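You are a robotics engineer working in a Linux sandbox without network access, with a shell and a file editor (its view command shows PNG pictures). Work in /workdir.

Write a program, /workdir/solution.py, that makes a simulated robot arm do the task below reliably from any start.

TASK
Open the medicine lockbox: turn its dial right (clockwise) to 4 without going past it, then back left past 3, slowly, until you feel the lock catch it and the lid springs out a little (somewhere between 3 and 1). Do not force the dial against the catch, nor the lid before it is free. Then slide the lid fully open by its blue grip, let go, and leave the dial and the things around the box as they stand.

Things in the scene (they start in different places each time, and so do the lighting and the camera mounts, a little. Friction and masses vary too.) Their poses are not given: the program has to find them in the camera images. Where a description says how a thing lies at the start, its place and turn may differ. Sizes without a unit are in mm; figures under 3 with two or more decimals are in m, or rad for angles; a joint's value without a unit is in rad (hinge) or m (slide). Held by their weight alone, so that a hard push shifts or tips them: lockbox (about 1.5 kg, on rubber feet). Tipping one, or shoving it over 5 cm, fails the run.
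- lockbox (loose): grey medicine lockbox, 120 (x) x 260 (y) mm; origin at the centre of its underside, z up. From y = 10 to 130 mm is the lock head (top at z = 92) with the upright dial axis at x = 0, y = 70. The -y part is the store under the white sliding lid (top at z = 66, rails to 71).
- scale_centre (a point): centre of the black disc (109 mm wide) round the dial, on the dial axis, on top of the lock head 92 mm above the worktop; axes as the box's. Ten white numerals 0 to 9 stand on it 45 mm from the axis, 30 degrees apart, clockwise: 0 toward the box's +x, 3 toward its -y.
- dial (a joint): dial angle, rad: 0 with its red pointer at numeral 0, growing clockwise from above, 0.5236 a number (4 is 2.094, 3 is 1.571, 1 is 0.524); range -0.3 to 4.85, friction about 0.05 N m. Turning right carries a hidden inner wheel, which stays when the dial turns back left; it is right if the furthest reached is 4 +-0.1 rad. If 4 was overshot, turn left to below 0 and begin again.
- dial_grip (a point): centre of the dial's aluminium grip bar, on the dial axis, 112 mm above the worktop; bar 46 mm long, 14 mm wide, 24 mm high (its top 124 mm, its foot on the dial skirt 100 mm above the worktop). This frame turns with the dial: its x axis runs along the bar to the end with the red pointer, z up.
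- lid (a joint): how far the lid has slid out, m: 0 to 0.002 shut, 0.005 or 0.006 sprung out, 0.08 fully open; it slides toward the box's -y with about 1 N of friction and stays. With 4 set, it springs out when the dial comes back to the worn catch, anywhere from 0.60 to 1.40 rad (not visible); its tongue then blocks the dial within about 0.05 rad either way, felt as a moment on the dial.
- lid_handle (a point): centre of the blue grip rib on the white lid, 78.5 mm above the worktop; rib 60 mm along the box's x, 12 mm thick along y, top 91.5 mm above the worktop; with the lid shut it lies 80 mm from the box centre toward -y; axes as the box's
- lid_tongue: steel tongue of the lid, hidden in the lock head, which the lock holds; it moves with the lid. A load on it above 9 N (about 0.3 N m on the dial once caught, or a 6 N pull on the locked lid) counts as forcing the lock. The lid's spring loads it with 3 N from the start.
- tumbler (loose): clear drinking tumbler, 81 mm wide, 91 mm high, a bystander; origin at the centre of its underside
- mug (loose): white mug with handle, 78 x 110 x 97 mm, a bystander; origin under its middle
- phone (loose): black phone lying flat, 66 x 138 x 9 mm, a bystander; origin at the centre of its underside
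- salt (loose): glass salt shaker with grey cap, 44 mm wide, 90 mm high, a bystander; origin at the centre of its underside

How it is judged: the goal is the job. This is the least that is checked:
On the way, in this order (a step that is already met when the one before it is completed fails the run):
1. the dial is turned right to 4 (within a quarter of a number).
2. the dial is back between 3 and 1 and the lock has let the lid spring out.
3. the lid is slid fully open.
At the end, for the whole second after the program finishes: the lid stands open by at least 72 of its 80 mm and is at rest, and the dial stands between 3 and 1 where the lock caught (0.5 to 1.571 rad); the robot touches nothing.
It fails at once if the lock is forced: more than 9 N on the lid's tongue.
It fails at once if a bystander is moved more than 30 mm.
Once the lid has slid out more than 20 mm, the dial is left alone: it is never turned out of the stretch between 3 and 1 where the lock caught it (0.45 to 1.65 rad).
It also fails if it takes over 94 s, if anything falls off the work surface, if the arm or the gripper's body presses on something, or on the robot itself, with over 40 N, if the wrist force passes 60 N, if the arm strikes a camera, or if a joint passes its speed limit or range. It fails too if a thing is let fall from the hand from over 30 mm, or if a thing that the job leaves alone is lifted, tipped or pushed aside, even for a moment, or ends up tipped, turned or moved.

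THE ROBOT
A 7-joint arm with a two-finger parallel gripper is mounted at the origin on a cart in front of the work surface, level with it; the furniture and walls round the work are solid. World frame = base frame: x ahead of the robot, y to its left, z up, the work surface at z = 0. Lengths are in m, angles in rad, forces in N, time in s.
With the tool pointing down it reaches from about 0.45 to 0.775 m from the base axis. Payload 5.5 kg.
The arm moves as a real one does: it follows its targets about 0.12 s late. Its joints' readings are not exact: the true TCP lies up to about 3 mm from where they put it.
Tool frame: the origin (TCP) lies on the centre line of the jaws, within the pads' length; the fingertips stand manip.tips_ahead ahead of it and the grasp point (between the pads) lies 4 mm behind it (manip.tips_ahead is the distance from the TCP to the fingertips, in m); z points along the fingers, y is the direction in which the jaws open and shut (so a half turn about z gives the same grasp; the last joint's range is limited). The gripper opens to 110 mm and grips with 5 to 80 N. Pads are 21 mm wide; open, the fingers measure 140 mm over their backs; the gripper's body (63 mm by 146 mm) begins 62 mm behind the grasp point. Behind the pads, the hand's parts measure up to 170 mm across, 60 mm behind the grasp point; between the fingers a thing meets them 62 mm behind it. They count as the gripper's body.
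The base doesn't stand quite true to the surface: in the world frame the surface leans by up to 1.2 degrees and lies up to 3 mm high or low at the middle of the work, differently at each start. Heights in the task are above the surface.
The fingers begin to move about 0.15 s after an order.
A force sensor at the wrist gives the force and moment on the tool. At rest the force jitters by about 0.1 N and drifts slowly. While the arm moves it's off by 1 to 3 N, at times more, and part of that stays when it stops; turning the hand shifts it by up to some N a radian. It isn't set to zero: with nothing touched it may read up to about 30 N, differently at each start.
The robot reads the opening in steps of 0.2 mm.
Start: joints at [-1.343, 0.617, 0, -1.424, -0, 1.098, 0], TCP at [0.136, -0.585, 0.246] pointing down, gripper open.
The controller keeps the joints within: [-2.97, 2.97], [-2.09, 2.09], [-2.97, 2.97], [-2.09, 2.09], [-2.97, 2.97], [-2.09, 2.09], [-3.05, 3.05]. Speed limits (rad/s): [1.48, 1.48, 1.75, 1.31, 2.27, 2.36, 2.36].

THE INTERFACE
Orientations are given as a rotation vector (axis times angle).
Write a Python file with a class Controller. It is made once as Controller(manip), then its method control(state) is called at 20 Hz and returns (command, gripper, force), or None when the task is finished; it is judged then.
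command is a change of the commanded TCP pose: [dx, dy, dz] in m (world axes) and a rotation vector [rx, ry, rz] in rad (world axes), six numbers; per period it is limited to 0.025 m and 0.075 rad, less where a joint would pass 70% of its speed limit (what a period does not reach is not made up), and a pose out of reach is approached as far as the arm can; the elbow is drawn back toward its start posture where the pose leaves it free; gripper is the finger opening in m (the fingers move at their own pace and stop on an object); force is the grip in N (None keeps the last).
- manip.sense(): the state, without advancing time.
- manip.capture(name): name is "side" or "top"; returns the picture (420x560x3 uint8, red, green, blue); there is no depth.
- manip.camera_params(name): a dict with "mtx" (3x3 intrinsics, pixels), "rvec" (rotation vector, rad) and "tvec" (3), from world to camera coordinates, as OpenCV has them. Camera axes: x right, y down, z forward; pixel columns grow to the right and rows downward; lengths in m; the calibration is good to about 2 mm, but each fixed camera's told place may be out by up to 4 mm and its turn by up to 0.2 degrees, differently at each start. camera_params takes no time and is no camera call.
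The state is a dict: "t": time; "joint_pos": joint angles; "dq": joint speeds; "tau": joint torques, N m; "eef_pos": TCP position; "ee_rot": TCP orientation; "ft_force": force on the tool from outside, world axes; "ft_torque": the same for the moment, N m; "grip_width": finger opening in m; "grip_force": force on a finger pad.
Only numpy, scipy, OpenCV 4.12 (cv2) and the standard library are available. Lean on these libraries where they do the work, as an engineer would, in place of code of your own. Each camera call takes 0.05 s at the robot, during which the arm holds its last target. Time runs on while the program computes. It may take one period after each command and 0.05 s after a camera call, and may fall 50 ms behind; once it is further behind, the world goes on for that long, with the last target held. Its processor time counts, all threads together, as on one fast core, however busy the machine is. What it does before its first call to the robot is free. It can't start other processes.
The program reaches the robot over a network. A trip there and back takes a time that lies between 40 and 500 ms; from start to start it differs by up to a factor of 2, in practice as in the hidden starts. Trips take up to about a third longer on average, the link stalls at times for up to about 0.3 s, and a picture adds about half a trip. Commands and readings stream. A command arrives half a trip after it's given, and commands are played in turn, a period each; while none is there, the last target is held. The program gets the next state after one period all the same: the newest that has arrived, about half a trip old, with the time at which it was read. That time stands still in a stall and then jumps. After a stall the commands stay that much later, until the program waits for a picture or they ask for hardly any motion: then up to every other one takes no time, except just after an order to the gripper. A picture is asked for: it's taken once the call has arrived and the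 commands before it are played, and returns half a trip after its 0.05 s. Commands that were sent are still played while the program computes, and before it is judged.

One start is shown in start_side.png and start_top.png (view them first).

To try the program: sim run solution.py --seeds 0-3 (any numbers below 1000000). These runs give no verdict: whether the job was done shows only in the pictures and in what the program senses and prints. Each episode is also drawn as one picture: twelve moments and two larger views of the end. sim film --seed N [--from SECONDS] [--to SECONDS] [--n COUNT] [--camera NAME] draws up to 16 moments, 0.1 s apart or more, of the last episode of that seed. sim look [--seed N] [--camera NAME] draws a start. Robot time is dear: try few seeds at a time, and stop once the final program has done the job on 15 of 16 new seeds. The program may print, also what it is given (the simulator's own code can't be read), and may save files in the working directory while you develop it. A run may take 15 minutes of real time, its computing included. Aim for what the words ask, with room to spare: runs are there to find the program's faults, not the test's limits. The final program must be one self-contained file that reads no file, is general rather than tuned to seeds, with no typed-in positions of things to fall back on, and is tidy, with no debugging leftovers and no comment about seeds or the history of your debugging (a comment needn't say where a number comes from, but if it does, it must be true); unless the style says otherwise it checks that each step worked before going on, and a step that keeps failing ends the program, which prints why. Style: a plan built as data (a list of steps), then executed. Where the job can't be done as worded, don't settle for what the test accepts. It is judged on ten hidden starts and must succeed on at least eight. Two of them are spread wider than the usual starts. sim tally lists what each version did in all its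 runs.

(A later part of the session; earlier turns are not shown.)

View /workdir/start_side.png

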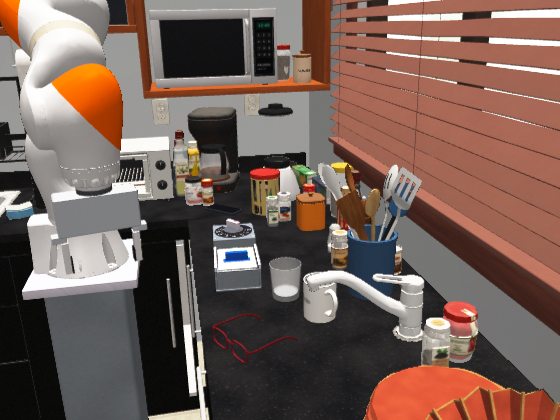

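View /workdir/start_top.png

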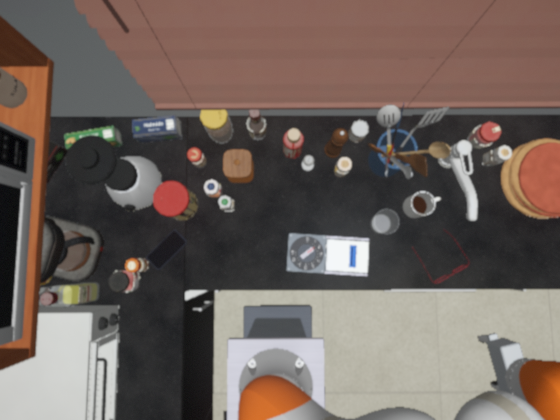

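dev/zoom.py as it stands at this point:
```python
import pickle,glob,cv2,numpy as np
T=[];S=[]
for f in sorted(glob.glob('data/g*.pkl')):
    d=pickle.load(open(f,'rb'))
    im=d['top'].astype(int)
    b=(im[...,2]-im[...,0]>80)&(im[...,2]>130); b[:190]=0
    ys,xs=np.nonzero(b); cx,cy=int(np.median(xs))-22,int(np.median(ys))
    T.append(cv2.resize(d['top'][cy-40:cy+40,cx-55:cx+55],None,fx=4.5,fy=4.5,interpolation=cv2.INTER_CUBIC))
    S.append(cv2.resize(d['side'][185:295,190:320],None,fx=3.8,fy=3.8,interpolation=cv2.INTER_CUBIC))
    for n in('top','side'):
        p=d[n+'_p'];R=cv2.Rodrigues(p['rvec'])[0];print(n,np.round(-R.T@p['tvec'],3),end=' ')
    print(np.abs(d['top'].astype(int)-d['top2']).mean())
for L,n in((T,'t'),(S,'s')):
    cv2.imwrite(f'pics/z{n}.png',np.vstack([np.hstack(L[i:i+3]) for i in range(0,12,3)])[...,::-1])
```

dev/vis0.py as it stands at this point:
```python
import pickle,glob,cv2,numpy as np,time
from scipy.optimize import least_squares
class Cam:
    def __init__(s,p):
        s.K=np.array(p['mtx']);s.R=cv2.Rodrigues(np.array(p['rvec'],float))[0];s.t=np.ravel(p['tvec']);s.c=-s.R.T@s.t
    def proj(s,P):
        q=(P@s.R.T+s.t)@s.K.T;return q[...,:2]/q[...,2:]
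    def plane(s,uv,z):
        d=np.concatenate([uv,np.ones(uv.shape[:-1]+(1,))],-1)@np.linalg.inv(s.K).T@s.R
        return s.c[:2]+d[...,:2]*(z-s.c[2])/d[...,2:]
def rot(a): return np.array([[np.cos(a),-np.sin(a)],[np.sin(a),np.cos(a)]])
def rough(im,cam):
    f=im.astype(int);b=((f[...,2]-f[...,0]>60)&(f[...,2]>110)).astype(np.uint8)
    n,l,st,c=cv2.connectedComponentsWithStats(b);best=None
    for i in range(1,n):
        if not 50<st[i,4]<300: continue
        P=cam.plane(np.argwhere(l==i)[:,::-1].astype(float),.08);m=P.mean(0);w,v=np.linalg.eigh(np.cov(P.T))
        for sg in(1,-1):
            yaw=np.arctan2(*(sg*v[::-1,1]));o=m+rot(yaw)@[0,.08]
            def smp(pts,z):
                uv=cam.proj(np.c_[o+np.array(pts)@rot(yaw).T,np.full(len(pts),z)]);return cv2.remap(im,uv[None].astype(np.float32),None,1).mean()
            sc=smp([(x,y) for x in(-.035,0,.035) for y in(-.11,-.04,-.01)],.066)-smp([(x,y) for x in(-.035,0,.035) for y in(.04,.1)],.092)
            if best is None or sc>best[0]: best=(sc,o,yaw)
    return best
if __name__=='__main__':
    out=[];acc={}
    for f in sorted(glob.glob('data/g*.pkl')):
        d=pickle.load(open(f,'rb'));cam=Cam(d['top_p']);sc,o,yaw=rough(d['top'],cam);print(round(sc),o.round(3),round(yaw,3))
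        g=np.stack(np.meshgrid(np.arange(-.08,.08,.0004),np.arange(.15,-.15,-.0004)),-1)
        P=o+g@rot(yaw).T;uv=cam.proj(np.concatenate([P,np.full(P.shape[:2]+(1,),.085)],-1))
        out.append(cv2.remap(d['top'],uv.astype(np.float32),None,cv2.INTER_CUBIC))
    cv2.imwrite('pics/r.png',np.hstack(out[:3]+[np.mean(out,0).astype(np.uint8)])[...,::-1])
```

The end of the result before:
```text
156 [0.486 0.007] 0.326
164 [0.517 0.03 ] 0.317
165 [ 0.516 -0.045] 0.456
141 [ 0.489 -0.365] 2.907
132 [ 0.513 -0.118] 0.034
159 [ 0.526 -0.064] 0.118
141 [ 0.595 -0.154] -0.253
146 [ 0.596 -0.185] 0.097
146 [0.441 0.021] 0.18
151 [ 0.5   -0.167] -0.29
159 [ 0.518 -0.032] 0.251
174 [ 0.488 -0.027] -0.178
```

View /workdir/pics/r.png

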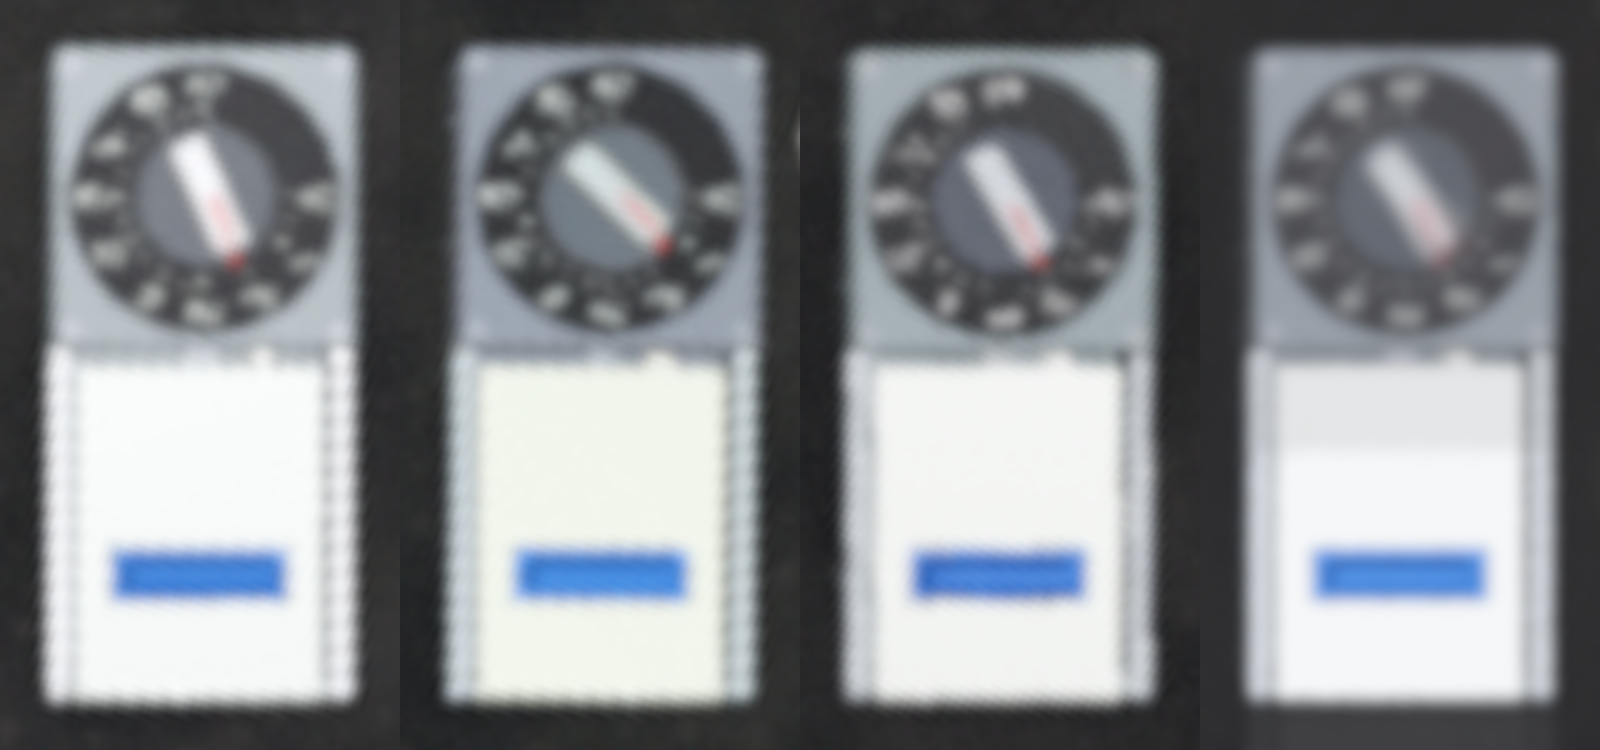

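```bash
cd /workdir; cat > dev/vision.py <<'E'
"""Open the medicine lockbox: dial right to 4, back left to the catch, slide the lid open."""
from collections import deque, namedtuple

import cv2
import numpy as np
from scipy.optimize import least_squares
from scipy.spatial.transform import Rotation
from scipy.special import expit

# ---------------------------------------------------------------- the lockbox, in its own frame
BOX_HALF_WIDTH, BOX_HALF_LENGTH = 0.060, 0.130
HEAD_FRONT, HEAD_TOP = 0.010, 0.092
LID_TOP, RAIL_TOP, LID_HALF_WIDTH = 0.066, 0.071, 0.050
DIAL_Y, DISC_RADIUS, NUMERAL_RADIUS = 0.070, 0.0545, 0.045
SKIRT_TOP, SKIRT_RADIUS = 0.100, 0.028
BAR_TOP, BAR_LENGTH, BAR_WIDTH = 0.124, 0.046, 0.014
RIB_Y, RIB_TOP, RIB_LENGTH, RIB_WIDTH = -0.080, 0.0915, 0.060, 0.012
NUMBER = np.pi / 6
LID_TRAVEL = 0.080


class StepFailed(Exception):
    """A step did not have the effect that it should have."""


def heading(angle):
    """Horizontal unit vector at the given angle from the world's x axis."""
    return np.array([np.cos(angle), np.sin(angle), 0.0])


def wrap(angle, period=2 * np.pi):
    return (angle + period / 2) % period - period / 2


# ---------------------------------------------------------------- vision
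class Camera:
    def __init__(self, params):
        self.mtx = np.asarray(params["mtx"], float)
        self.rvec = np.asarray(params["rvec"], float).ravel()
        self.tvec = np.asarray(params["tvec"], float).ravel()
        self.rot = cv2.Rodrigues(self.rvec)[0]
        self.centre = -self.rot.T @ self.tvec

    def project(self, points):
        return cv2.projectPoints(np.asarray(points, float), self.rvec, self.tvec, self.mtx, None)[0][:, 0]

    def slopes(self, pixels):
        """Horizontal run per unit of height of the rays through the pixels."""
        rays = np.c_[pixels, np.ones(len(pixels))] @ np.linalg.inv(self.mtx).T @ self.rot
        return rays[:, :2] / rays[:, 2:]

    def on_level(self, slopes, z):
        return self.centre[:2] + slopes * (z - self.centre[2])


class Box(namedtuple("Box", "x y yaw dial lid")):
    """Pose of the lockbox on the worktop and the state of its two joints."""

    def to_world(self, points):
        return Rotation.from_euler("z", self.yaw).apply(points) + [self.x, self.y, 0.0]

    def to_box(self, xy):
        c, s = np.cos(self.yaw), np.sin(self.yaw)
        dx, dy = xy[:, 0] - self.x, xy[:, 1] - self.y
        return c * dx + s * dy, c * dy - s * dx

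    @property
    def bar_top(self):
        return self.to_world([0.0, DIAL_Y, BAR_TOP])

    @property
    def rib_top(self):
        return self.to_world([0.0, RIB_Y - self.lid, RIB_TOP])


def colours_at(image, camera, points):
    pixels = camera.project(points).astype(np.float32)
    return cv2.remap(image, pixels[None], None, cv2.INTER_LINEAR)[0].astype(float)


def guess_box(image, camera):
    """Rough pose of the shut box: a blue rib on a white lid, with a dark disc in a lighter frame behind it."""
    rgb = image.astype(int)
    blue = (rgb[..., 2] - rgb[..., 0] > 50) & (rgb[..., 2] > 100)
    count, labels, stats, _ = cv2.connectedComponentsWithStats(blue.astype(np.uint8))
    lid = [(x, y, LID_TOP) for x in (-0.035, 0, 0.035) for y in (-0.11, -0.05, -0.02)]
    corners = [(x, DIAL_Y + y, HEAD_TOP) for x in (-0.05, 0.05) for y in (-0.05, 0.05)]
    disc = [0.036 * heading(a) + [0, DIAL_Y, HEAD_TOP] for a in np.arange(12) * NUMBER]
    best, best_score = None, 0.0
    for label in range(1, count):
        if not 40 < stats[label, cv2.CC_STAT_AREA] < 400:
            continue
        xy = camera.on_level(camera.slopes(np.argwhere(labels == label)[:, ::-1]), RIB_TOP)
        along = np.linalg.eigh(np.cov(xy.T))[1][:, 1]
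        for yaw in np.arctan2(along[1], along[0]) + np.array([0, np.pi]):
            box = Box(*(xy.mean(0) - RIB_Y * heading(yaw + np.pi / 2)[:2]), wrap(yaw), 0.0, 0.0)
            white, grey, dark = (colours_at(image, camera, box.to_world(p)).min(1) for p in (lid, corners, disc))
            score = (white.min() - dark.mean()) + 2 * (np.median(grey) - dark.mean())
            if white.min() > dark.mean() and score > best_score:
                best, best_score = box, score
    if best is None:
        raise StepFailed("no lockbox in the top picture")
    return best


def guess_dial(image, camera, box):
    """Rough dial angle: the direction of the bright bar, toward its reddish end."""
    radii = np.linspace(-0.02, 0.02, 11)

    def score(angle):
        rgb = colours_at(image, camera, box.to_world(np.outer(radii, heading(-angle)) + [0, DIAL_Y, BAR_TOP]))
        return rgb[:, 0].mean() + 2 * np.mean((rgb[:, 0] - rgb[:, 1]) * np.sign(radii))

    return max(np.arange(-0.7, 2 * np.pi - 0.7, 0.08), key=score)


def paint(box, camera, slopes, blur=0.0013):
    """Share that each evenly coloured part of the box has of each pixel (pixels x parts)."""

    def level(z):
        return box.to_box(camera.on_level(slopes, z))

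    def band(v, low, high):
        return expit((v - low) / blur) - expit((v - high) / blur)

    def slab(z, half_width, y_low, y_high):
        x, y = level(z)
        return band(x, -half_width, half_width) * band(y, y_low, y_high)

    def disc(z, radius, centre=(0.0, 0.0)):
        x, y = level(z)
        return expit((radius - np.hypot(x - centre[0], y - DIAL_Y - centre[1])) / blur)

    def on_dial(z, start, end, half_width):
        x, y = level(z)
        c, s = np.cos(box.dial), np.sin(box.dial)
        return band(c * x - s * (y - DIAL_Y), start, end) * band(s * x + c * (y - DIAL_Y), -half_width, half_width)

    def numerals():
        x, y = level(HEAD_TOP)
        nearest = np.clip(np.round((wrap(np.arctan2(DIAL_Y - y, x) - 4.5 * NUMBER) / NUMBER) + 4.5), 0, 9) * NUMBER
        return disc(HEAD_TOP, 0.005, (NUMERAL_RADIUS * np.cos(nearest), -NUMERAL_RADIUS * np.sin(nearest)))

    rib = RIB_Y - box.lid
    layers = [
        slab(0.0, BOX_HALF_WIDTH, -BOX_HALF_LENGTH, BOX_HALF_LENGTH),
        slab(RAIL_TOP, BOX_HALF_WIDTH, -BOX_HALF_LENGTH, HEAD_FRONT),
        slab(LID_TOP, LID_HALF_WIDTH, -BOX_HALF_LENGTH, HEAD_FRONT + 0.01),
        slab(LID_TOP, LID_HALF_WIDTH, -BOX_HALF_LENGTH - box.lid, 0.005 - box.lid),
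        slab(LID_TOP, RIB_LENGTH / 2 + 0.004, rib - 0.010, rib + 0.010),
        slab(RIB_TOP, RIB_LENGTH / 2, rib - RIB_WIDTH / 2, rib + RIB_WIDTH / 2),
        slab(HEAD_TOP, BOX_HALF_WIDTH, HEAD_FRONT, BOX_HALF_LENGTH),
        disc(HEAD_TOP, DISC_RADIUS),
        numerals(),
        disc(SKIRT_TOP, SKIRT_RADIUS),
        on_dial(SKIRT_TOP, BAR_LENGTH / 2, SKIRT_RADIUS + 0.002, 0.003),
        on_dial(SKIRT_TOP, -BAR_LENGTH / 2, BAR_LENGTH / 2, BAR_WIDTH / 2),
        on_dial(BAR_TOP, -BAR_LENGTH / 2, BAR_LENGTH / 2, BAR_WIDTH / 2),
        on_dial(BAR_TOP, 0.003, BAR_LENGTH / 2 - 0.002, 0.002),
    ]
    shares, uncovered = [], np.ones(len(slopes))
    for cover in reversed(layers):
        shares.append(uncovered * cover)
        uncovered = uncovered * (1 - cover)
    return np.column_stack(shares + [uncovered])


def fit_box(image, camera, guess):
    """Fit the painted model to the top picture. Returns the box and the unexplained share of the contrast."""
    half_width, half_length = BOX_HALF_WIDTH + 0.015, BOX_HALF_LENGTH + 0.015
    outline = [(-half_width, half_length), (half_width, half_length),
               (half_width, -half_length - guess.lid), (-half_width, -half_length - guess.lid)]
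    mask = np.zeros(image.shape[:2], np.uint8)
    corners = camera.project(guess.to_world([(x, y, RAIL_TOP) for x, y in outline]))
    cv2.fillConvexPoly(mask, corners.round().astype(np.int32), 1)
    rows, cols = np.nonzero(mask)
    slopes, seen = camera.slopes(np.c_[cols, rows]), image[rows, cols].astype(float)

    def misfit(values):
        shares = paint(Box(*values), camera, slopes)
        colours = np.linalg.solve(shares.T @ shares + 1e-3 * np.eye(shares.shape[1]), shares.T @ seen)
        return (shares @ colours - seen).ravel()

    fit = least_squares(misfit, guess, x_scale=[1e-3, 1e-3, 1e-2, 5e-2, 1e-3], loss="soft_l1", f_scale=15.0,
                        ftol=1e-4, max_nfev=15)
    return Box(*fit.x), fit.fun.std() / seen.std()
E
cat > dev/tv.py <<'E'
import sys,pickle,glob,time;sys.path.insert(0,'dev')
from vision import *
T=[]
for f in sorted(glob.glob('data/g*.pkl')):
    d=pickle.load(open(f,'rb'));cam=Camera(d['top_p']);t=time.process_time()
    r=[]
    for k in('top','top2'):
        g=guess_box(d[k],cam);g=g._replace(dial=guess_dial(d[k],cam,g));b,e=fit_box(d[k],cam,g);r.append(b)
    print(np.round(g,3),np.round(b,4),round(e,3),np.round(np.subtract(*r),4),round(time.process_time()-t,2))
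    c=cam.project([b.to_world([0,0,.08])])[0].astype(int);uv=np.stack(np.meshgrid(np.arange(-50,50)+c[0],np.arange(-35,35)+c[1]),-1).reshape(-1,2)
    A=paint(b,cam,cam.slopes(uv));y=d['top'][uv[:,1],uv[:,0]].astype(float);m=A@np.linalg.lstsq(A,y,rcond=None)[0]
    T.append(cv2.resize(np.hstack([a.reshape(70,100,3) for a in(y,m,128+2*(y-m))]).clip(0,255).astype(np.uint8),None,fx=4,fy=4,interpolation=0))
cv2.imwrite('pics/r.png',np.vstack([T[i] for i in(0,3,6,7)])[...,::-1])
E
python3 dev/tv.py
```

View /workdir/pics/r.png

```text
[0.484 0.007 0.332 1.06  0.   ] [0.4872 0.0078 0.3223 1.1492 0.0014] 0.178 [-0.      0.     -0.     -0.0003  0.    ] 2.57
[0.517 0.031 0.314 0.66  0.   ] [5.198e-01 3.090e-02 3.034e-01 7.519e-01 3.000e-04] 0.152 [ 0.     -0.     -0.0001 -0.0001 -0.    ] 2.54
[ 0.514 -0.044  0.456  1.06   0.   ] [ 5.1730e-01 -4.5000e-02  4.5310e-01  1.0301e+00  5.0000e-04] 0.151 [-0.      0.      0.      0.0002  0.    ] 3.1
[ 0.524 -0.207 -0.222  0.74   0.   ] [ 0.528  -0.2126 -0.2368  0.8114 -0.0011] 0.128 [ 0.      0.      0.     -0.0003  0.    ] 3.03
[ 0.512 -0.117  0.035  0.98   0.   ] [ 5.141e-01 -1.198e-01  3.750e-02  9.564e-01 -1.000e-04] 0.152 [-0.     -0.      0.      0.0007  0.    ] 2.99
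[ 0.526 -0.063  0.113  0.98   0.   ] [ 0.5283 -0.064   0.1118  1.0306  0.0013] 0.141 [ 0.     -0.     -0.     -0.0009 -0.    ] 3.15
[ 0.593 -0.152 -0.243  0.58   0.   ] [ 0.5974 -0.1549 -0.2575  0.731   0.0011] 0.144 [ 0.      0.     -0.      0.0007  0.    ] 3.82
[ 0.594 -0.183  0.097  0.98   0.   ] [ 0.5978 -0.1876  0.1033  0.9331 -0.001 ] 0.136 [-0.     -0.      0.      0.0006  0.    ] 4.09
[0.44  0.022 0.189 0.9   0.   ] [0.4423 0.0222 0.1749 0.9357 0.0013] 0.156 [ 0.     -0.     -0.     -0.0004 -0.    ] 2.68
[ 0.5   -0.165 -0.292  1.14   0.   ] [ 0.5025 -0.1679 -0.2973  1.2305  0.0027] 0.14 [ 0.     -0.     -0.     -0.0001 -0.    ] 5.19
[ 0.516 -0.032  0.262  0.82   0.   ] [ 5.192e-01 -3.260e-02  2.519e-01  9.236e-01  1.000e-04] 0.148 [-0.     -0.      0.0001  0.0011 -0.    ] 2.43
[ 0.487 -0.026 -0.171  0.74   0.   ] [ 4.904e-01 -2.770e-02 -1.841e-01  8.132e-01  6.000e-04] 0.156 [ 0.     -0.     -0.      0.0005 -0.    ] 2.5
```

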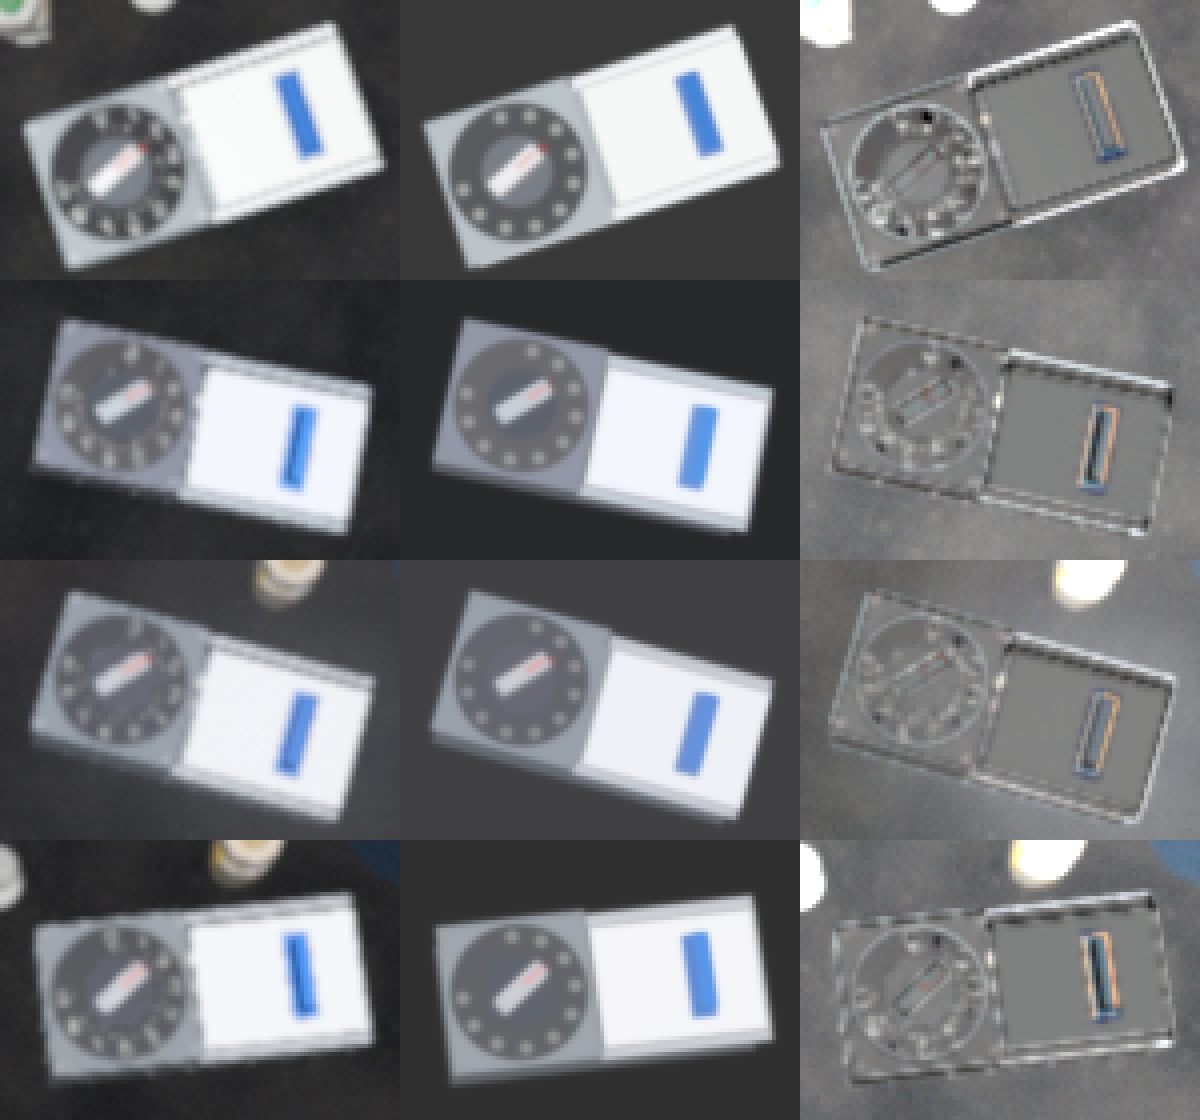

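```bash
cd /workdir; python3 - <<'E'
s=open('dev/vision.py').read()
s=s.replace('''        slab(RAIL_TOP, BOX_HALF_WIDTH, -BOX_HALF_LENGTH, HEAD_FRONT),
        slab(LID_TOP, LID_HALF_WIDTH, -BOX_HALF_LENGTH, HEAD_FRONT + 0.01),
        slab(LID_TOP, LID_HALF_WIDTH, -BOX_HALF_LENGTH - box.lid, 0.005 - box.lid),
        slab(LID_TOP, RIB_LENGTH / 2 + 0.004, rib - 0.010, rib + 0.010),
''','''        slab(LID_TOP, BOX_HALF_WIDTH, -BOX_HALF_LENGTH, HEAD_FRONT + 0.01),
        slab(LID_TOP, Q[0], -Q[1] - box.lid, Q[2] - box.lid),
        slab(RAIL_TOP, Q[3], -Q[4], HEAD_FRONT) - slab(RAIL_TOP, Q[5], -Q[4], HEAD_FRONT),
        slab(LID_TOP, Q[6], rib - Q[7], rib + Q[7]),
        slab(0.08, RIB_LENGTH / 2, rib - RIB_WIDTH / 2, rib + RIB_WIDTH / 2),
''').replace("blur=0.0013):","):").replace("    def level(z):","    blur=Q[8]\n    def level(z):").replace("NUMBER = np.pi","Q=np.array([.05,.13,.005,.062,.13,.052,.034,.01,.0013])\nNUMBER = np.pi")
open('dev/visq.py','w').write(s)
E
cat > dev/tq.py <<'E'
import sys,pickle,glob,time;sys.path.insert(0,'dev')
from visq import *
np.set_printoptions(suppress=True,linewidth=150)
for f in sorted(glob.glob('data/g*.pkl')):
    d=pickle.load(open(f,'rb'));cam=Camera(d['top_p']);im=d['top'];Q[:]=[.05,.13,.005,.062,.13,.052,.034,.01,.0013]
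    g=guess_box(im,cam);g=g._replace(dial=guess_dial(im,cam,g));t=time.process_time();b,e=fit_box(im,cam,g);t=time.process_time()-t
    uv=np.stack(np.meshgrid(np.arange(560),np.arange(420)),-1).reshape(-1,2);x,y=b.to_box(cam.on_level(cam.slopes(uv),.07));uv=uv[(abs(x)<.075)&(abs(y)<.145)]
    sl=cam.slopes(uv);y=im[uv[:,1],uv[:,0]].astype(float)
    def r(v):
        Q[:]=v[5:];A=paint(Box(*v[:5]),cam,sl);return (A@np.linalg.solve(A.T@A+1e-3*np.eye(A.shape[1]),A.T@y)-y).ravel()
    o=least_squares(r,np.r_[b,Q],x_scale=1e-3,max_nfev=15);print(np.round(o.x[:5]-b,4),np.round(o.x[4:]*1e3,1),round(e,3),round(o.fun.std()/y.std(),3),round(t,2))
E
OMP_NUM_THREADS=1 OPENBLAS_NUM_THREADS=1 python3 dev/tq.py
```

```text
[-0.      0.      0.0006  0.0029 -0.0011] [  0.9  51.  132.    7.   61.8 132.1  52.2  35.4   8.8   1.9] 0.128 0.1 0.22
[-0.      0.      0.0007  0.0012 -0.0009] [  0.1  51.  131.9   6.3  61.2 131.1  52.4  34.6   8.7   1.9] 0.125 0.104 0.2
[-0.0001 -0.      0.0007 -0.0021 -0.0014] [  0.   51.7 132.3   6.8  61.5 130.7  52.3  35.    8.3   1.9] 0.124 0.102 0.22
[-0.0001 -0.0001  0.0004 -0.0015 -0.0017] [ -1.8  51.7 132.4   5.7  61.2 128.   51.8  34.9   7.9   1.9] 0.106 0.082 0.54
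[-0.0001  0.      0.0008  0.0007 -0.0017] [ -0.6  51.6 132.5   6.   61.6 130.   52.3  35.2   7.9   1.8] 0.116 0.097 0.37
[ 0.     -0.      0.001   0.0017 -0.0019] [  0.3  51.  132.4   5.3  61.1 131.   52.4  35.5   9.    1.9] 0.114 0.089 0.24
[-0.0001  0.      0.0011 -0.0024 -0.0014] [  0.4  51.2 132.2   5.8  61.3 131.2  52.6  33.9   7.5   2. ] 0.117 0.092 0.26
[-0.0001  0.     -0.0002 -0.004  -0.0023] [ -1.8  52.3 133.3   6.   61.6 129.2  51.7  35.2   7.3   1.9] 0.108 0.083 0.62
[-0.      0.0002  0.0004  0.0013 -0.0009] [  1.2  51.4 132.1   6.4  61.8 131.9  51.7  35.8   9.7   1.8] 0.111 0.079 0.31
[-0.0001  0.0001  0.0011 -0.0003 -0.0025] [  0.8  51.3 133.2   5.4  61.5 132.9  52.5  35.3   7.8   1.9] 0.11 0.073 0.35
[-0.      0.0001  0.0007  0.0013 -0.0013] [ -0.3  50.8 132.    5.   61.4 131.2  52.5  35.7   8.9   2. ] 0.116 0.092 0.23
[-0.0001  0.      0.0009 -0.0003 -0.0009] [  0.4  51.6 131.8   7.6  61.3 130.7  51.8  34.2   8.1   1.9] 0.131 0.111 0.39
```

```bash
cd /workdir; python3 - <<'E'
s=open('dev/vision.py').read()
s=s.replace('''        slab(RAIL_TOP, BOX_HALF_WIDTH, -BOX_HALF_LENGTH, HEAD_FRONT),
        slab(LID_TOP, LID_HALF_WIDTH, -BOX_HALF_LENGTH, HEAD_FRONT + 0.01),
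        slab(LID_TOP, LID_HALF_WIDTH, -BOX_HALF_LENGTH - box.lid, 0.005 - box.lid),
        slab(LID_TOP, RIB_LENGTH / 2 + 0.004, rib - 0.010, rib + 0.010),
''','''        slab(LID_TOP, BOX_HALF_WIDTH, -BOX_HALF_LENGTH, HEAD_FRONT + 0.01),
        slab(LID_TOP, LID_HALF_WIDTH, LID_FRONT - box.lid, LID_BACK - box.lid),
        slab(RAIL_TOP, RAIL_OUTER, LID_FRONT, HEAD_FRONT) - slab(RAIL_TOP, RAIL_INNER, LID_FRONT, HEAD_FRONT),
        slab(LID_TOP, RIB_FOOT_LENGTH / 2, rib - RIB_FOOT_WIDTH / 2, rib + RIB_FOOT_WIDTH / 2),
        slab((LID_TOP + RIB_TOP) / 2, RIB_LENGTH / 2, rib - RIB_WIDTH / 2, rib + RIB_WIDTH / 2),
''').replace("blur=0.0013","blur=0.0018").replace("LID_TOP, RAIL_TOP, LID_HALF_WIDTH = 0.066, 0.071, 0.050","LID_TOP, LID_HALF_WIDTH, LID_FRONT, LID_BACK = 0.066, 0.0513, -0.1315, 0.006\nRAIL_TOP, RAIL_INNER, RAIL_OUTER = 0.071, 0.052, 0.0615").replace("NUMBER = np.pi","RIB_FOOT_LENGTH, RIB_FOOT_WIDTH = 0.070, 0.017\nNUMBER = np.pi")
open('dev/vision.py','w').write(s)
E
cat > dev/exp_tail.py <<'E'

import pickle,time
def R_of(psi): return Rotation.from_euler('z',psi)*Rotation.from_euler('x',np.pi)
class Controller:
    def __init__(s,m):
        s.m=m;s.g=s.run();s.log=[];s.tag='';s.w=.11;s.f=5.;s.tgt=None
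    def control(s,st):
        s.st=st
        if s.tgt is None:
            s.tgt=np.r_[st['eef_pos'],s.yaw()];s.sent=s.tgt.copy()
        try: next(s.g)
        except StopIteration:
            pickle.dump(s.log,open('/workdir/data/exp.pkl','wb'));return None
        d=s.tgt-s.sent;s.sent=s.tgt.copy()
        s.log.append(dict(st,tag=s.tag,tgt=s.tgt.copy(),w=s.w,yaw=s.yaw()))
        return np.r_[d[:3],0,0,d[3]],s.w,s.f
    def yaw(s):
        x=Rotation.from_rotvec(s.st['ee_rot']).apply([1,0,0]);return np.arctan2(x[1],x[0])%(2*np.pi)
    def wait(s,T):
        for _ in range(int(T*20)): yield
    def move(s,goal,T,polar=False,lin=False):
        a=s.tgt.copy();b=np.array(goal,float);n=int(T*20)
        P=lambda p:np.r_[np.hypot(*p[:2]),np.arctan2(p[1],p[0]),p[2:]]
        for i in range(1,n+1):
            u=i/n if lin else (1-np.cos(np.pi*i/n))/2
            if polar:
                q=P(a)+(P(b)-P(a))*u;s.tgt=np.r_[q[0]*np.cos(q[1]),q[0]*np.sin(q[1]),q[2:]]
            else: s.tgt=a+(b-a)*u
            yield
    def run(s):
        im=s.m.capture('top');cam=Camera(s.m.camera_params('top'));t=time.process_time()
        g=guess_box(im,cam);b,e=fit_box(im,cam,g._replace(dial=guess_dial(im,cam,g)));print(b,e,time.process_time()-t)
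        yield
        p=b.bar_top;psi=np.pi+b.yaw-b.dial
        s.tag='go';s.w=0
        yield from s.move([p[0],p[1],.2,psi],3.2,True)
        yield from s.move([p[0],p[1],.145,psi],1)
        yield from s.wait(1.5);print(s.st['eef_pos']-s.tgt[:3],s.yaw()-psi)
        s.tag='touch';f0=s.st['ft_force']
        while s.st['ft_force'][2]-f0[2]<2.5 and s.tgt[2]>.12:
            s.tgt=s.tgt-[0,0,.00015,0];yield
        z=s.st['eef_pos'][2];print('z',z)
        yield from s.wait(1)
        s.tag='down';yield from s.move([p[0],p[1],z+.004,psi],.5)
        s.w=.04;yield from s.wait(1.5)
        yield from s.move([p[0],p[1],z-.018,psi],1);yield from s.wait(1.5)
        s.tag='close';f0=s.st['ft_force']
        while s.w>.01:
            s.w-=.0004;yield
        yield from s.wait(1.5)
        s.tag='open';s.w=.04;yield from s.wait(1.5)
        s.tag='fast';s.w=0;yield from s.wait(2)
        s.tag='open2';s.w=.075;yield from s.wait(1.5)
        s.tag='rot';yield from s.move(s.tgt+[0,0,0,np.pi/2],2);yield from s.wait(1.5)
        s.tag='fast2';s.w=0;yield from s.wait(2)
        s.tag='open3';s.w=.075;yield from s.wait(1.5)
E
cat dev/vision.py dev/exp_tail.py > dev/exp.py; sim run dev/exp.py --seeds 0
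cat > dev/plot.py <<'E'
import pickle,sys,numpy as np,cv2
L=pickle.load(open(sys.argv[1],'rb'))
if isinstance(L,dict): L=L['log']
if len(sys.argv)>2: L=[l for l in L if float(sys.argv[2])<=l['t']<=float(sys.argv[3])]
t=np.array([l['t'] for l in L]);A=lambda k:np.array([l[k] for l in L])
y=A('yaw');F=A('ft_force');F=F-F[0];M=A('ft_torque');M=M-M[0]
Fl=np.c_[F[:,0]*np.cos(y)+F[:,1]*np.sin(y),-F[:,0]*np.sin(y)+F[:,1]*np.cos(y),F[:,2]]
rows=[('F along,across,z',Fl),('Mz',M[:,2:]),('Mxy',M[:,:2]),('width mm',np.c_[A('grip_width'),A('w')]*1e3),('gripF',A('grip_force')[:,None]),('yaw',np.c_[np.unwrap(y),A('tgt')[:,3]]),('pos err mm',((A('eef_pos')-A('tgt')[:,:3])*1e3).clip(-5,5))]
W,H=1500,190;im=np.full((H*len(rows),W+70,3),255,np.uint8);X=(60+(t-t[0])/(t[-1]-t[0])*W).astype(int)
for r,(n,v) in enumerate(rows):
    lo,hi=v.min(),v.max()+1e-9
    for g in np.linspace(lo,hi,5):
        yy=int(r*H+H-12-(g-lo)/(hi-lo)*(H-30));cv2.line(im,(60,yy),(W+60,yy),(225,)*3);cv2.putText(im,'%.3g'%g,(0,yy+4),0,.4,(0,0,0))
    for c in range(v.shape[1]): cv2.polylines(im,[np.c_[X,r*H+H-12-(v[:,c]-lo)/(hi-lo)*(H-30)].astype(np.int32)],False,[(0,0,220),(0,150,0),(220,0,0)][c])
    cv2.putText(im,n,(70,r*H+14),0,.5,(0,0,0))
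k=0
for i in range(len(L)):
    if i==0 or L[i]['tag']!=L[i-1]['tag']:
        k+=1;cv2.line(im,(X[i],0),(X[i],len(im)),(190,)*3);cv2.putText(im,'%s %.1f'%(L[i]['tag'][:14],t[i]),(X[i],30+14*(k%4)),0,.4,(0,0,0))
cv2.imwrite('pics/p.png',im)
E
python3 dev/plot.py data/exp.pkl
```

View /workdir/pics/p.png

```text
seed 0: ran (33.47 s, 0.16 s of it while the program computed)
  peaks (forces smoothed over 0.04 s; joint_speed as a share of its limit): {'wrist_N': 25.18, 'joint_speed': 0.43}
  printed:
    Box(x=np.float64(0.48680933658433273), y=np.float64(0.007909491185950707), yaw=np.float64(0.32305510759783046), dial=np.float64(1.1525239286925124), lid=np.float64(0.0011760821932614777)) 0.10129607366906575 0.5344488239999999
    [-1.74573473e-05  1.18932648e-05 -2.19648580e-05] -1.254425161612005e-05
    z 0.13672813276367518
seed 0 drawn, picture: /workdir/pics/film_13_0.png
1 run
```

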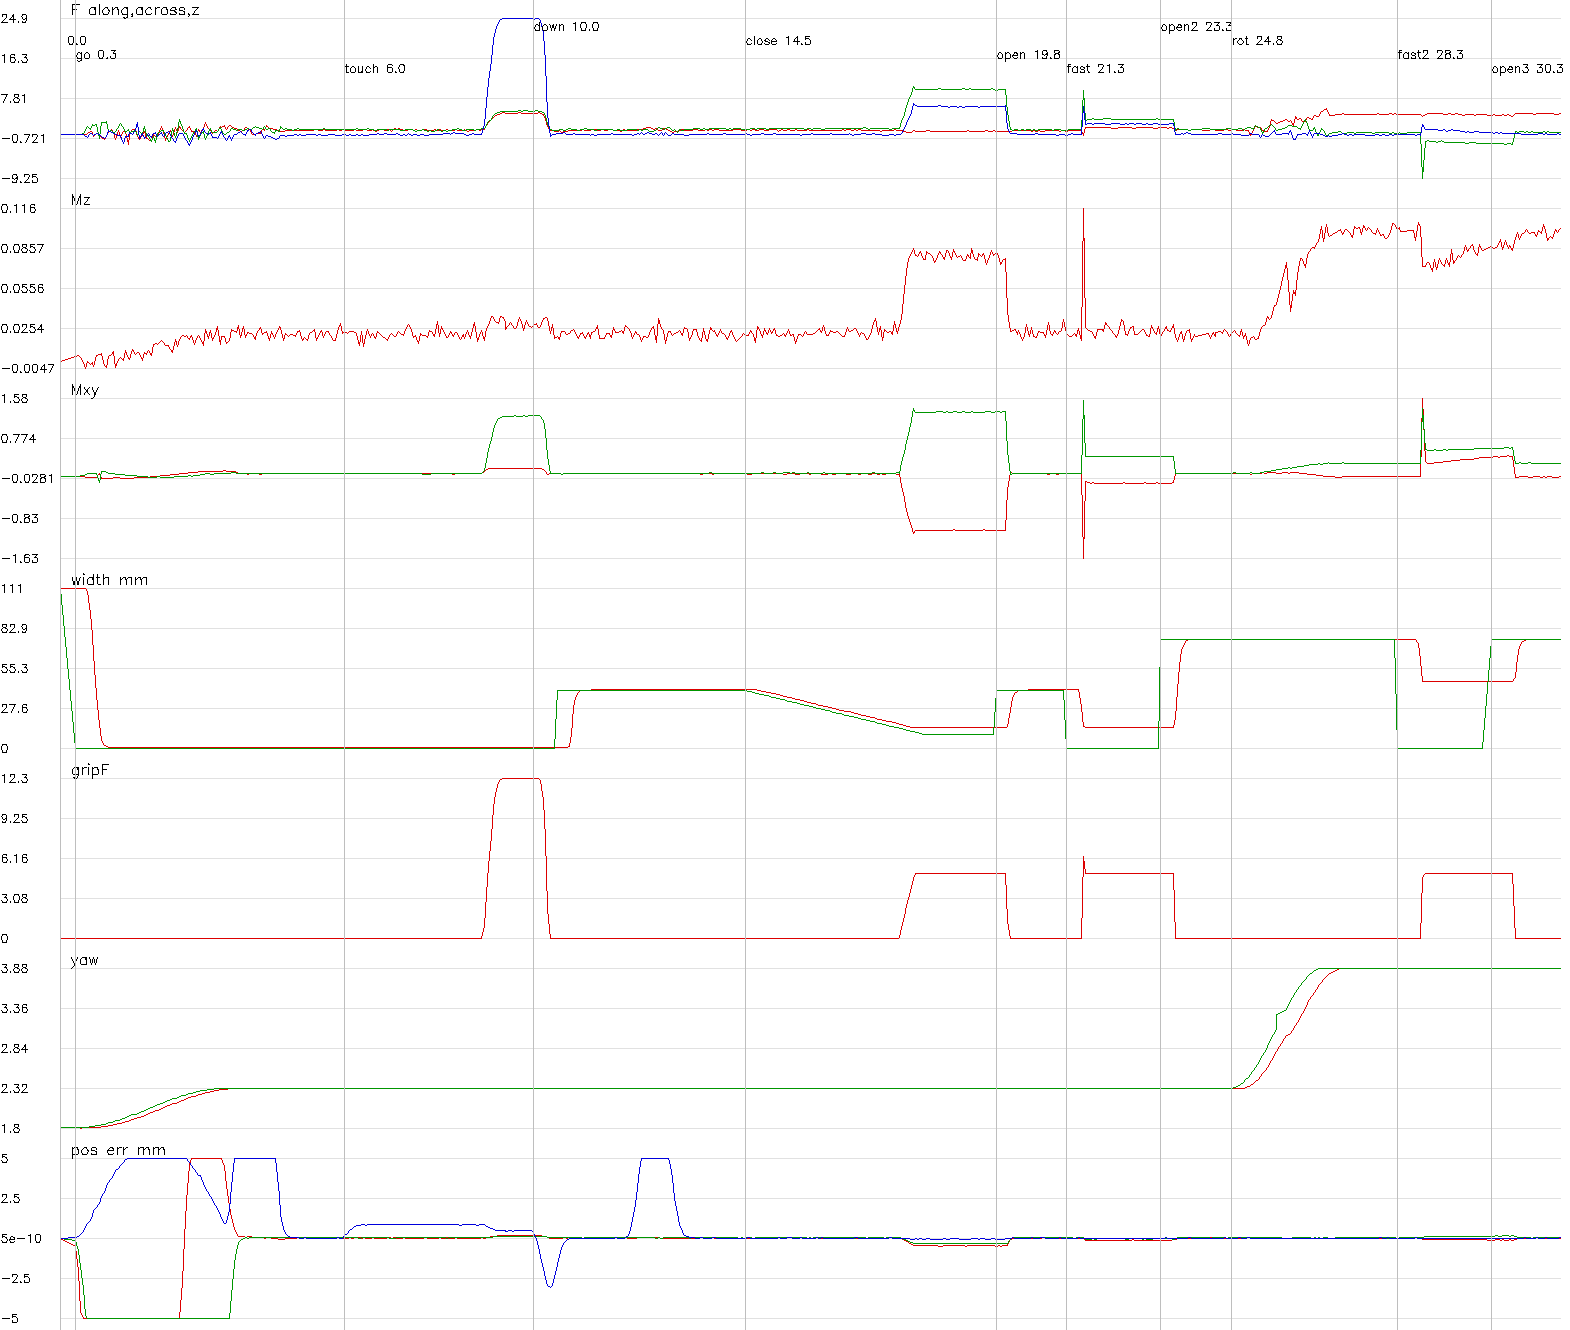

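```bash
cd /workdir; python3 - <<'E'
import pickle,numpy as np
np.set_printoptions(suppress=True,precision=3,linewidth=170)
L=pickle.load(open('data/exp.pkl','rb'))
def show(a,b,k=1):
    S=[l for l in L if a<=l['t']<=b];f0=S[0]['ft_force'];m0=S[0]['ft_torque']
    for l in S[::k]: print('%.2f w %.2f cmd %.2f gf %.2f'%(l['t'],l['grip_width']*1e3,l['w']*1e3,l['grip_force']),l['ft_force']-f0,l['ft_torque']-m0,(l['eef_pos']-l['tgt'][:3])*1e3)
    print()
show(17.5,18.4);show(19.6,20.6,2);show(21.3,22.0);show(28.3,29.2,2);show(8.8,9.4)
print(np.unique(np.round(np.diff([l['t'] for l in L]),3),return_counts=True))
E
```

View /workdir/pics/film_13_0.png

```text
17.53 w 18.43 cmd 15.60 gf 0.00 [0. 0. 0.] [0. 0. 0.] [-0.024  0.012 -0.012]
17.59 w 18.05 cmd 15.20 gf 0.00 [0.024 0.07  0.171] [ 0.002 -0.004  0.001] [0.008 0.002 0.003]
17.64 w 17.67 cmd 14.80 gf 0.00 [ 0.027 -0.077  0.11 ] [-0.001 -0.005 -0.001] [-0.018  0.026 -0.008]
17.68 w 17.29 cmd 14.40 gf 0.00 [-0.148  0.023  0.055] [-0.001 -0.     0.008] [-0.013  0.014 -0.009]
17.74 w 16.91 cmd 14.00 gf 0.00 [-0.118 -0.054  0.111] [-0.004  0.005 -0.001] [-0.009  0.013 -0.002]
17.79 w 16.34 cmd 13.60 gf 0.00 [-0.091 -0.06   0.112] [ 0.002 -0.003  0.005] [-0.026  0.015 -0.014]
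17.84 w 15.96 cmd 13.20 gf 0.85 [-1.054 -1.081  0.513] [-0.243  0.204  0.01 ] [-0.047 -0.014 -0.025]
17.89 w 15.58 cmd 12.80 gf 1.65 [-2.06  -2.188  1.439] [-0.49   0.406  0.032] [-0.126 -0.068 -0.035]
17.94 w 15.20 cmd 12.40 gf 2.49 [-3.209 -3.64   2.64 ] [-0.725  0.629  0.045] [-0.216 -0.142 -0.045]
17.98 w 15.01 cmd 12.00 gf 3.06 [-4.137 -4.371  3.433] [-0.875  0.783  0.056] [-0.272 -0.206 -0.051]
18.04 w 14.44 cmd 11.60 gf 3.88 [-5.281 -5.514  4.962] [-1.064  1.061  0.059] [-0.376 -0.27  -0.065]
18.09 w 14.06 cmd 11.20 gf 4.56 [-6.693 -6.18   6.737] [-1.19   1.303  0.063] [-0.452 -0.335 -0.071]
18.14 w 14.06 cmd 10.80 gf 5.00 [-6.063 -5.867  6.343] [-1.132  1.214  0.058] [-0.477 -0.336 -0.062]
18.18 w 14.06 cmd 10.40 gf 5.00 [-5.994 -5.868  6.162] [-1.135  1.216  0.057] [-0.489 -0.355 -0.068]
18.23 w 14.06 cmd 10.00 gf 5.00 [-6.046 -5.912  6.226] [-1.135  1.218  0.061] [-0.472 -0.346 -0.057]
18.29 w 14.06 cmd 9.60 gf 5.00 [-6.018 -5.746  6.227] [-1.133  1.221  0.055] [-0.496 -0.359 -0.067]
18.34 w 14.06 cmd 9.60 gf 5.00 [-6.019 -5.872  6.141] [-1.126  1.22   0.055] [-0.488 -0.327 -0.063]
18.38 w 14.06 cmd 9.60 gf 5.00 [-6.113 -5.7    6.196] [-1.129  1.22   0.061] [-0.485 -0.346 -0.061]
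18.38 w 14.06 cmd 9.60 gf 5.00 [-6.113 -5.7    6.196] [-1.129  1.22   0.061] [-0.485 -0.346 -0.061]

19.64 w 14.06 cmd 9.60 gf 5.00 [0. 0. 0.] [0. 0. 0.] [-0.494 -0.354 -0.066]
19.74 w 14.06 cmd 9.60 gf 5.00 [-0.05  -0.198 -0.021] [ 0.003 -0.005  0.01 ] [-0.484 -0.342 -0.062]
19.84 w 14.06 cmd 40.00 gf 5.00 [ 0.114 -0.026 -0.074] [ 0.003 -0.003  0.009] [-0.501 -0.344 -0.067]
19.94 w 14.06 cmd 40.00 gf 5.00 [ 0.043 -0.075 -0.075] [ 0.004 -0.005 -0.   ] [-0.5   -0.362 -0.07 ]
20.04 w 14.06 cmd 40.00 gf 5.00 [-0.008 -0.1    0.093] [ 0.    -0.     0.004] [-0.488 -0.347 -0.058]
20.14 w 25.65 cmd 40.00 gf 0.00 [ 6.458  5.665 -5.877] [ 1.156 -1.253 -0.051] [-0.111 -0.072 -0.019]
20.24 w 38.19 cmd 40.00 gf 0.00 [ 6.251  5.81  -5.883] [ 1.135 -1.239 -0.049] [-0.027  0.026 -0.013]
20.32 w 39.71 cmd 40.00 gf 0.00 [ 6.351  5.838 -6.023] [ 1.133 -1.239 -0.05 ] [-0.016  0.007 -0.008]
20.44 w 39.90 cmd 40.00 gf 0.00 [ 6.367  5.871 -5.983] [ 1.133 -1.232 -0.054] [-0.016  0.012 -0.01 ]
20.54 w 40.09 cmd 40.00 gf 0.00 [ 6.29   5.749 -5.929] [ 1.133 -1.239 -0.055] [-0.009  0.004 -0.006]

21.32 w 40.09 cmd 0.00 gf 0.00 [0. 0. 0.] [0. 0. 0.] [-0.016  0.01  -0.019]
21.39 w 40.09 cmd 0.00 gf 0.00 [-0.139  0.033  0.19 ] [-0.005  0.001 -0.003] [-0.01   0.019 -0.01 ]
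21.44 w 40.09 cmd 0.00 gf 0.00 [-0.156  0.113  0.284] [-0.002  0.004 -0.003] [-0.013  0.021 -0.012]
21.49 w 40.09 cmd 0.00 gf 0.00 [-0.163  0.123  0.217] [0.007 0.007 0.   ] [-0.002 -0.003 -0.005]
21.54 w 40.09 cmd 0.00 gf 0.00 [-0.123  0.017  0.196] [-0.     0.001 -0.003] [-0.011  0.012 -0.014]
21.58 w 40.09 cmd 0.00 gf 0.00 [-0.16   0.075  0.078] [0.003 0.01  0.003] [-0.007  0.024  0.   ]
21.64 w 28.50 cmd 0.00 gf 0.00 [-0.142  0.128  0.07 ] [ 0.001  0.    -0.005] [-0.013  0.002 -0.014]
21.68 w 15.01 cmd 0.00 gf 6.29 [-5.596 -6.335  6.005] [-1.692  1.47   0.094] [-0.02   0.011 -0.011]
21.73 w 14.06 cmd 0.00 gf 5.00 [-1.988 -0.842  2.257] [-0.153  0.352  0.005] [-0.138 -0.092 -0.013]
21.79 w 14.06 cmd 0.00 gf 5.00 [-2.181 -1.014  2.44 ] [-0.187  0.346  0.002] [-0.146 -0.074 -0.021]
21.83 w 14.06 cmd 0.00 gf 5.00 [-2.23  -0.983  2.427] [-0.188  0.345  0.001] [-0.14  -0.064 -0.014]
21.89 w 14.06 cmd 0.00 gf 5.00 [-2.305 -1.024  2.314] [-0.186  0.347  0.001] [-0.147 -0.061 -0.012]
21.94 w 14.06 cmd 0.00 gf 5.00 [-2.235 -1.015  2.448] [-0.193  0.347 -0.004] [-0.142 -0.067 -0.012]
21.98 w 14.06 cmd 0.00 gf 5.00 [-2.212 -1.028  2.396] [-0.199  0.347  0.003] [-0.148 -0.061 -0.014]

28.34 w 75.05 cmd 0.00 gf 0.00 [0. 0. 0.] [0. 0. 0.] [-0.002 -0.005 -0.004]
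28.42 w 75.05 cmd 0.00 gf 0.00 [-0.105 -0.001  0.06 ] [ 0.006  0.004 -0.001] [-0.02   0.004 -0.008]
28.42 w 75.05 cmd 0.00 gf 0.00 [-0.105 -0.001  0.06 ] [ 0.006  0.004 -0.001] [-0.02   0.004 -0.008]
28.42 w 75.05 cmd 0.00 gf 0.00 [-0.105 -0.001  0.06 ] [ 0.006  0.004 -0.001] [-0.02   0.004 -0.008]
28.73 w 75.05 cmd 0.00 gf 0.00 [ 0.092 -0.004 -0.072] [ 0.003 -0.004 -0.008] [0.01  0.015 0.014]
28.83 w 60.80 cmd 0.00 gf 0.00 [ 0.151 -0.069 -0.174] [ 0.005 -0.008  0.002] [-0.018  0.017 -0.018]
28.94 w 45.98 cmd 0.00 gf 5.00 [-1.193  1.352  1.204] [ 0.303  0.271 -0.028] [-0.08   0.066 -0.01 ]
29.03 w 45.98 cmd 0.00 gf 5.00 [-1.275  1.133  1.101] [ 0.277  0.26  -0.026] [-0.083  0.094 -0.001]
29.13 w 45.98 cmd 0.00 gf 5.00 [-1.386  1.152  1.104] [ 0.287  0.265 -0.022] [-0.107  0.085 -0.019]

8.84 w 0.57 cmd 0.00 gf 0.00 [0. 0. 0.] [0. 0. 0.] [-0.023  0.03   0.811]
8.89 w 0.57 cmd 0.00 gf 0.00 [-0.026 -0.115  0.036] [ 0.007 -0.003  0.005] [-0.012  0.005  0.822]
8.93 w 0.57 cmd 0.00 gf 0.00 [-0.27  -0.026  0.041] [0.003 0.002 0.009] [0.008 0.012 0.856]
8.99 w 0.57 cmd 0.00 gf 0.99 [-0.266 -0.083  2.205] [0.039 0.051 0.001] [-0.008  0.027  0.821]
9.04 w 0.57 cmd 0.00 gf 3.37 [-1.254  0.057  6.89 ] [0.078 0.268 0.01 ] [0.041 0.023 0.728]
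9.09 w 0.57 cmd 0.00 gf 5.60 [-2.365  0.043 11.329] [0.094 0.481 0.012] [0.042 0.049 0.646]
9.14 w 0.57 cmd 0.00 gf 7.83 [-3.093  0.131 15.856] [0.104 0.69  0.019] [0.086 0.048 0.587]
9.19 w 0.57 cmd 0.00 gf 10.08 [-4.088 -0.153 20.239] [0.1   0.889 0.018] [0.097 0.088 0.516]
9.22 w 0.57 cmd 0.00 gf 11.16 [-4.618 -0.141 22.168] [0.096 0.996 0.015] [0.106 0.084 0.474]
9.29 w 0.57 cmd 0.00 gf 12.01 [-4.938 -0.082 23.972] [0.097 1.106 0.013] [0.134 0.102 0.462]
9.33 w 0.57 cmd 0.00 gf 12.19 [-5.139 -0.009 24.443] [0.095 1.123 0.019] [0.135 0.076 0.443]
9.39 w 0.57 cmd 0.00 gf 12.29 [-5.326  0.047 24.718] [0.091 1.14  0.018] [0.148 0.105 0.444]

(array([0.   , 0.008, 0.017, 0.025, 0.033, 0.042, 0.05 , 0.058, 0.067, 0.083, 0.092, 0.108, 0.192, 0.208, 0.217, 0.233, 0.275, 0.283, 0.325]), array([ 20,   3,   2,   1,  34, 119, 282, 135,  23,   1,   2,   1,   1,   1,   1,   1,   1,   1,   1]))
```

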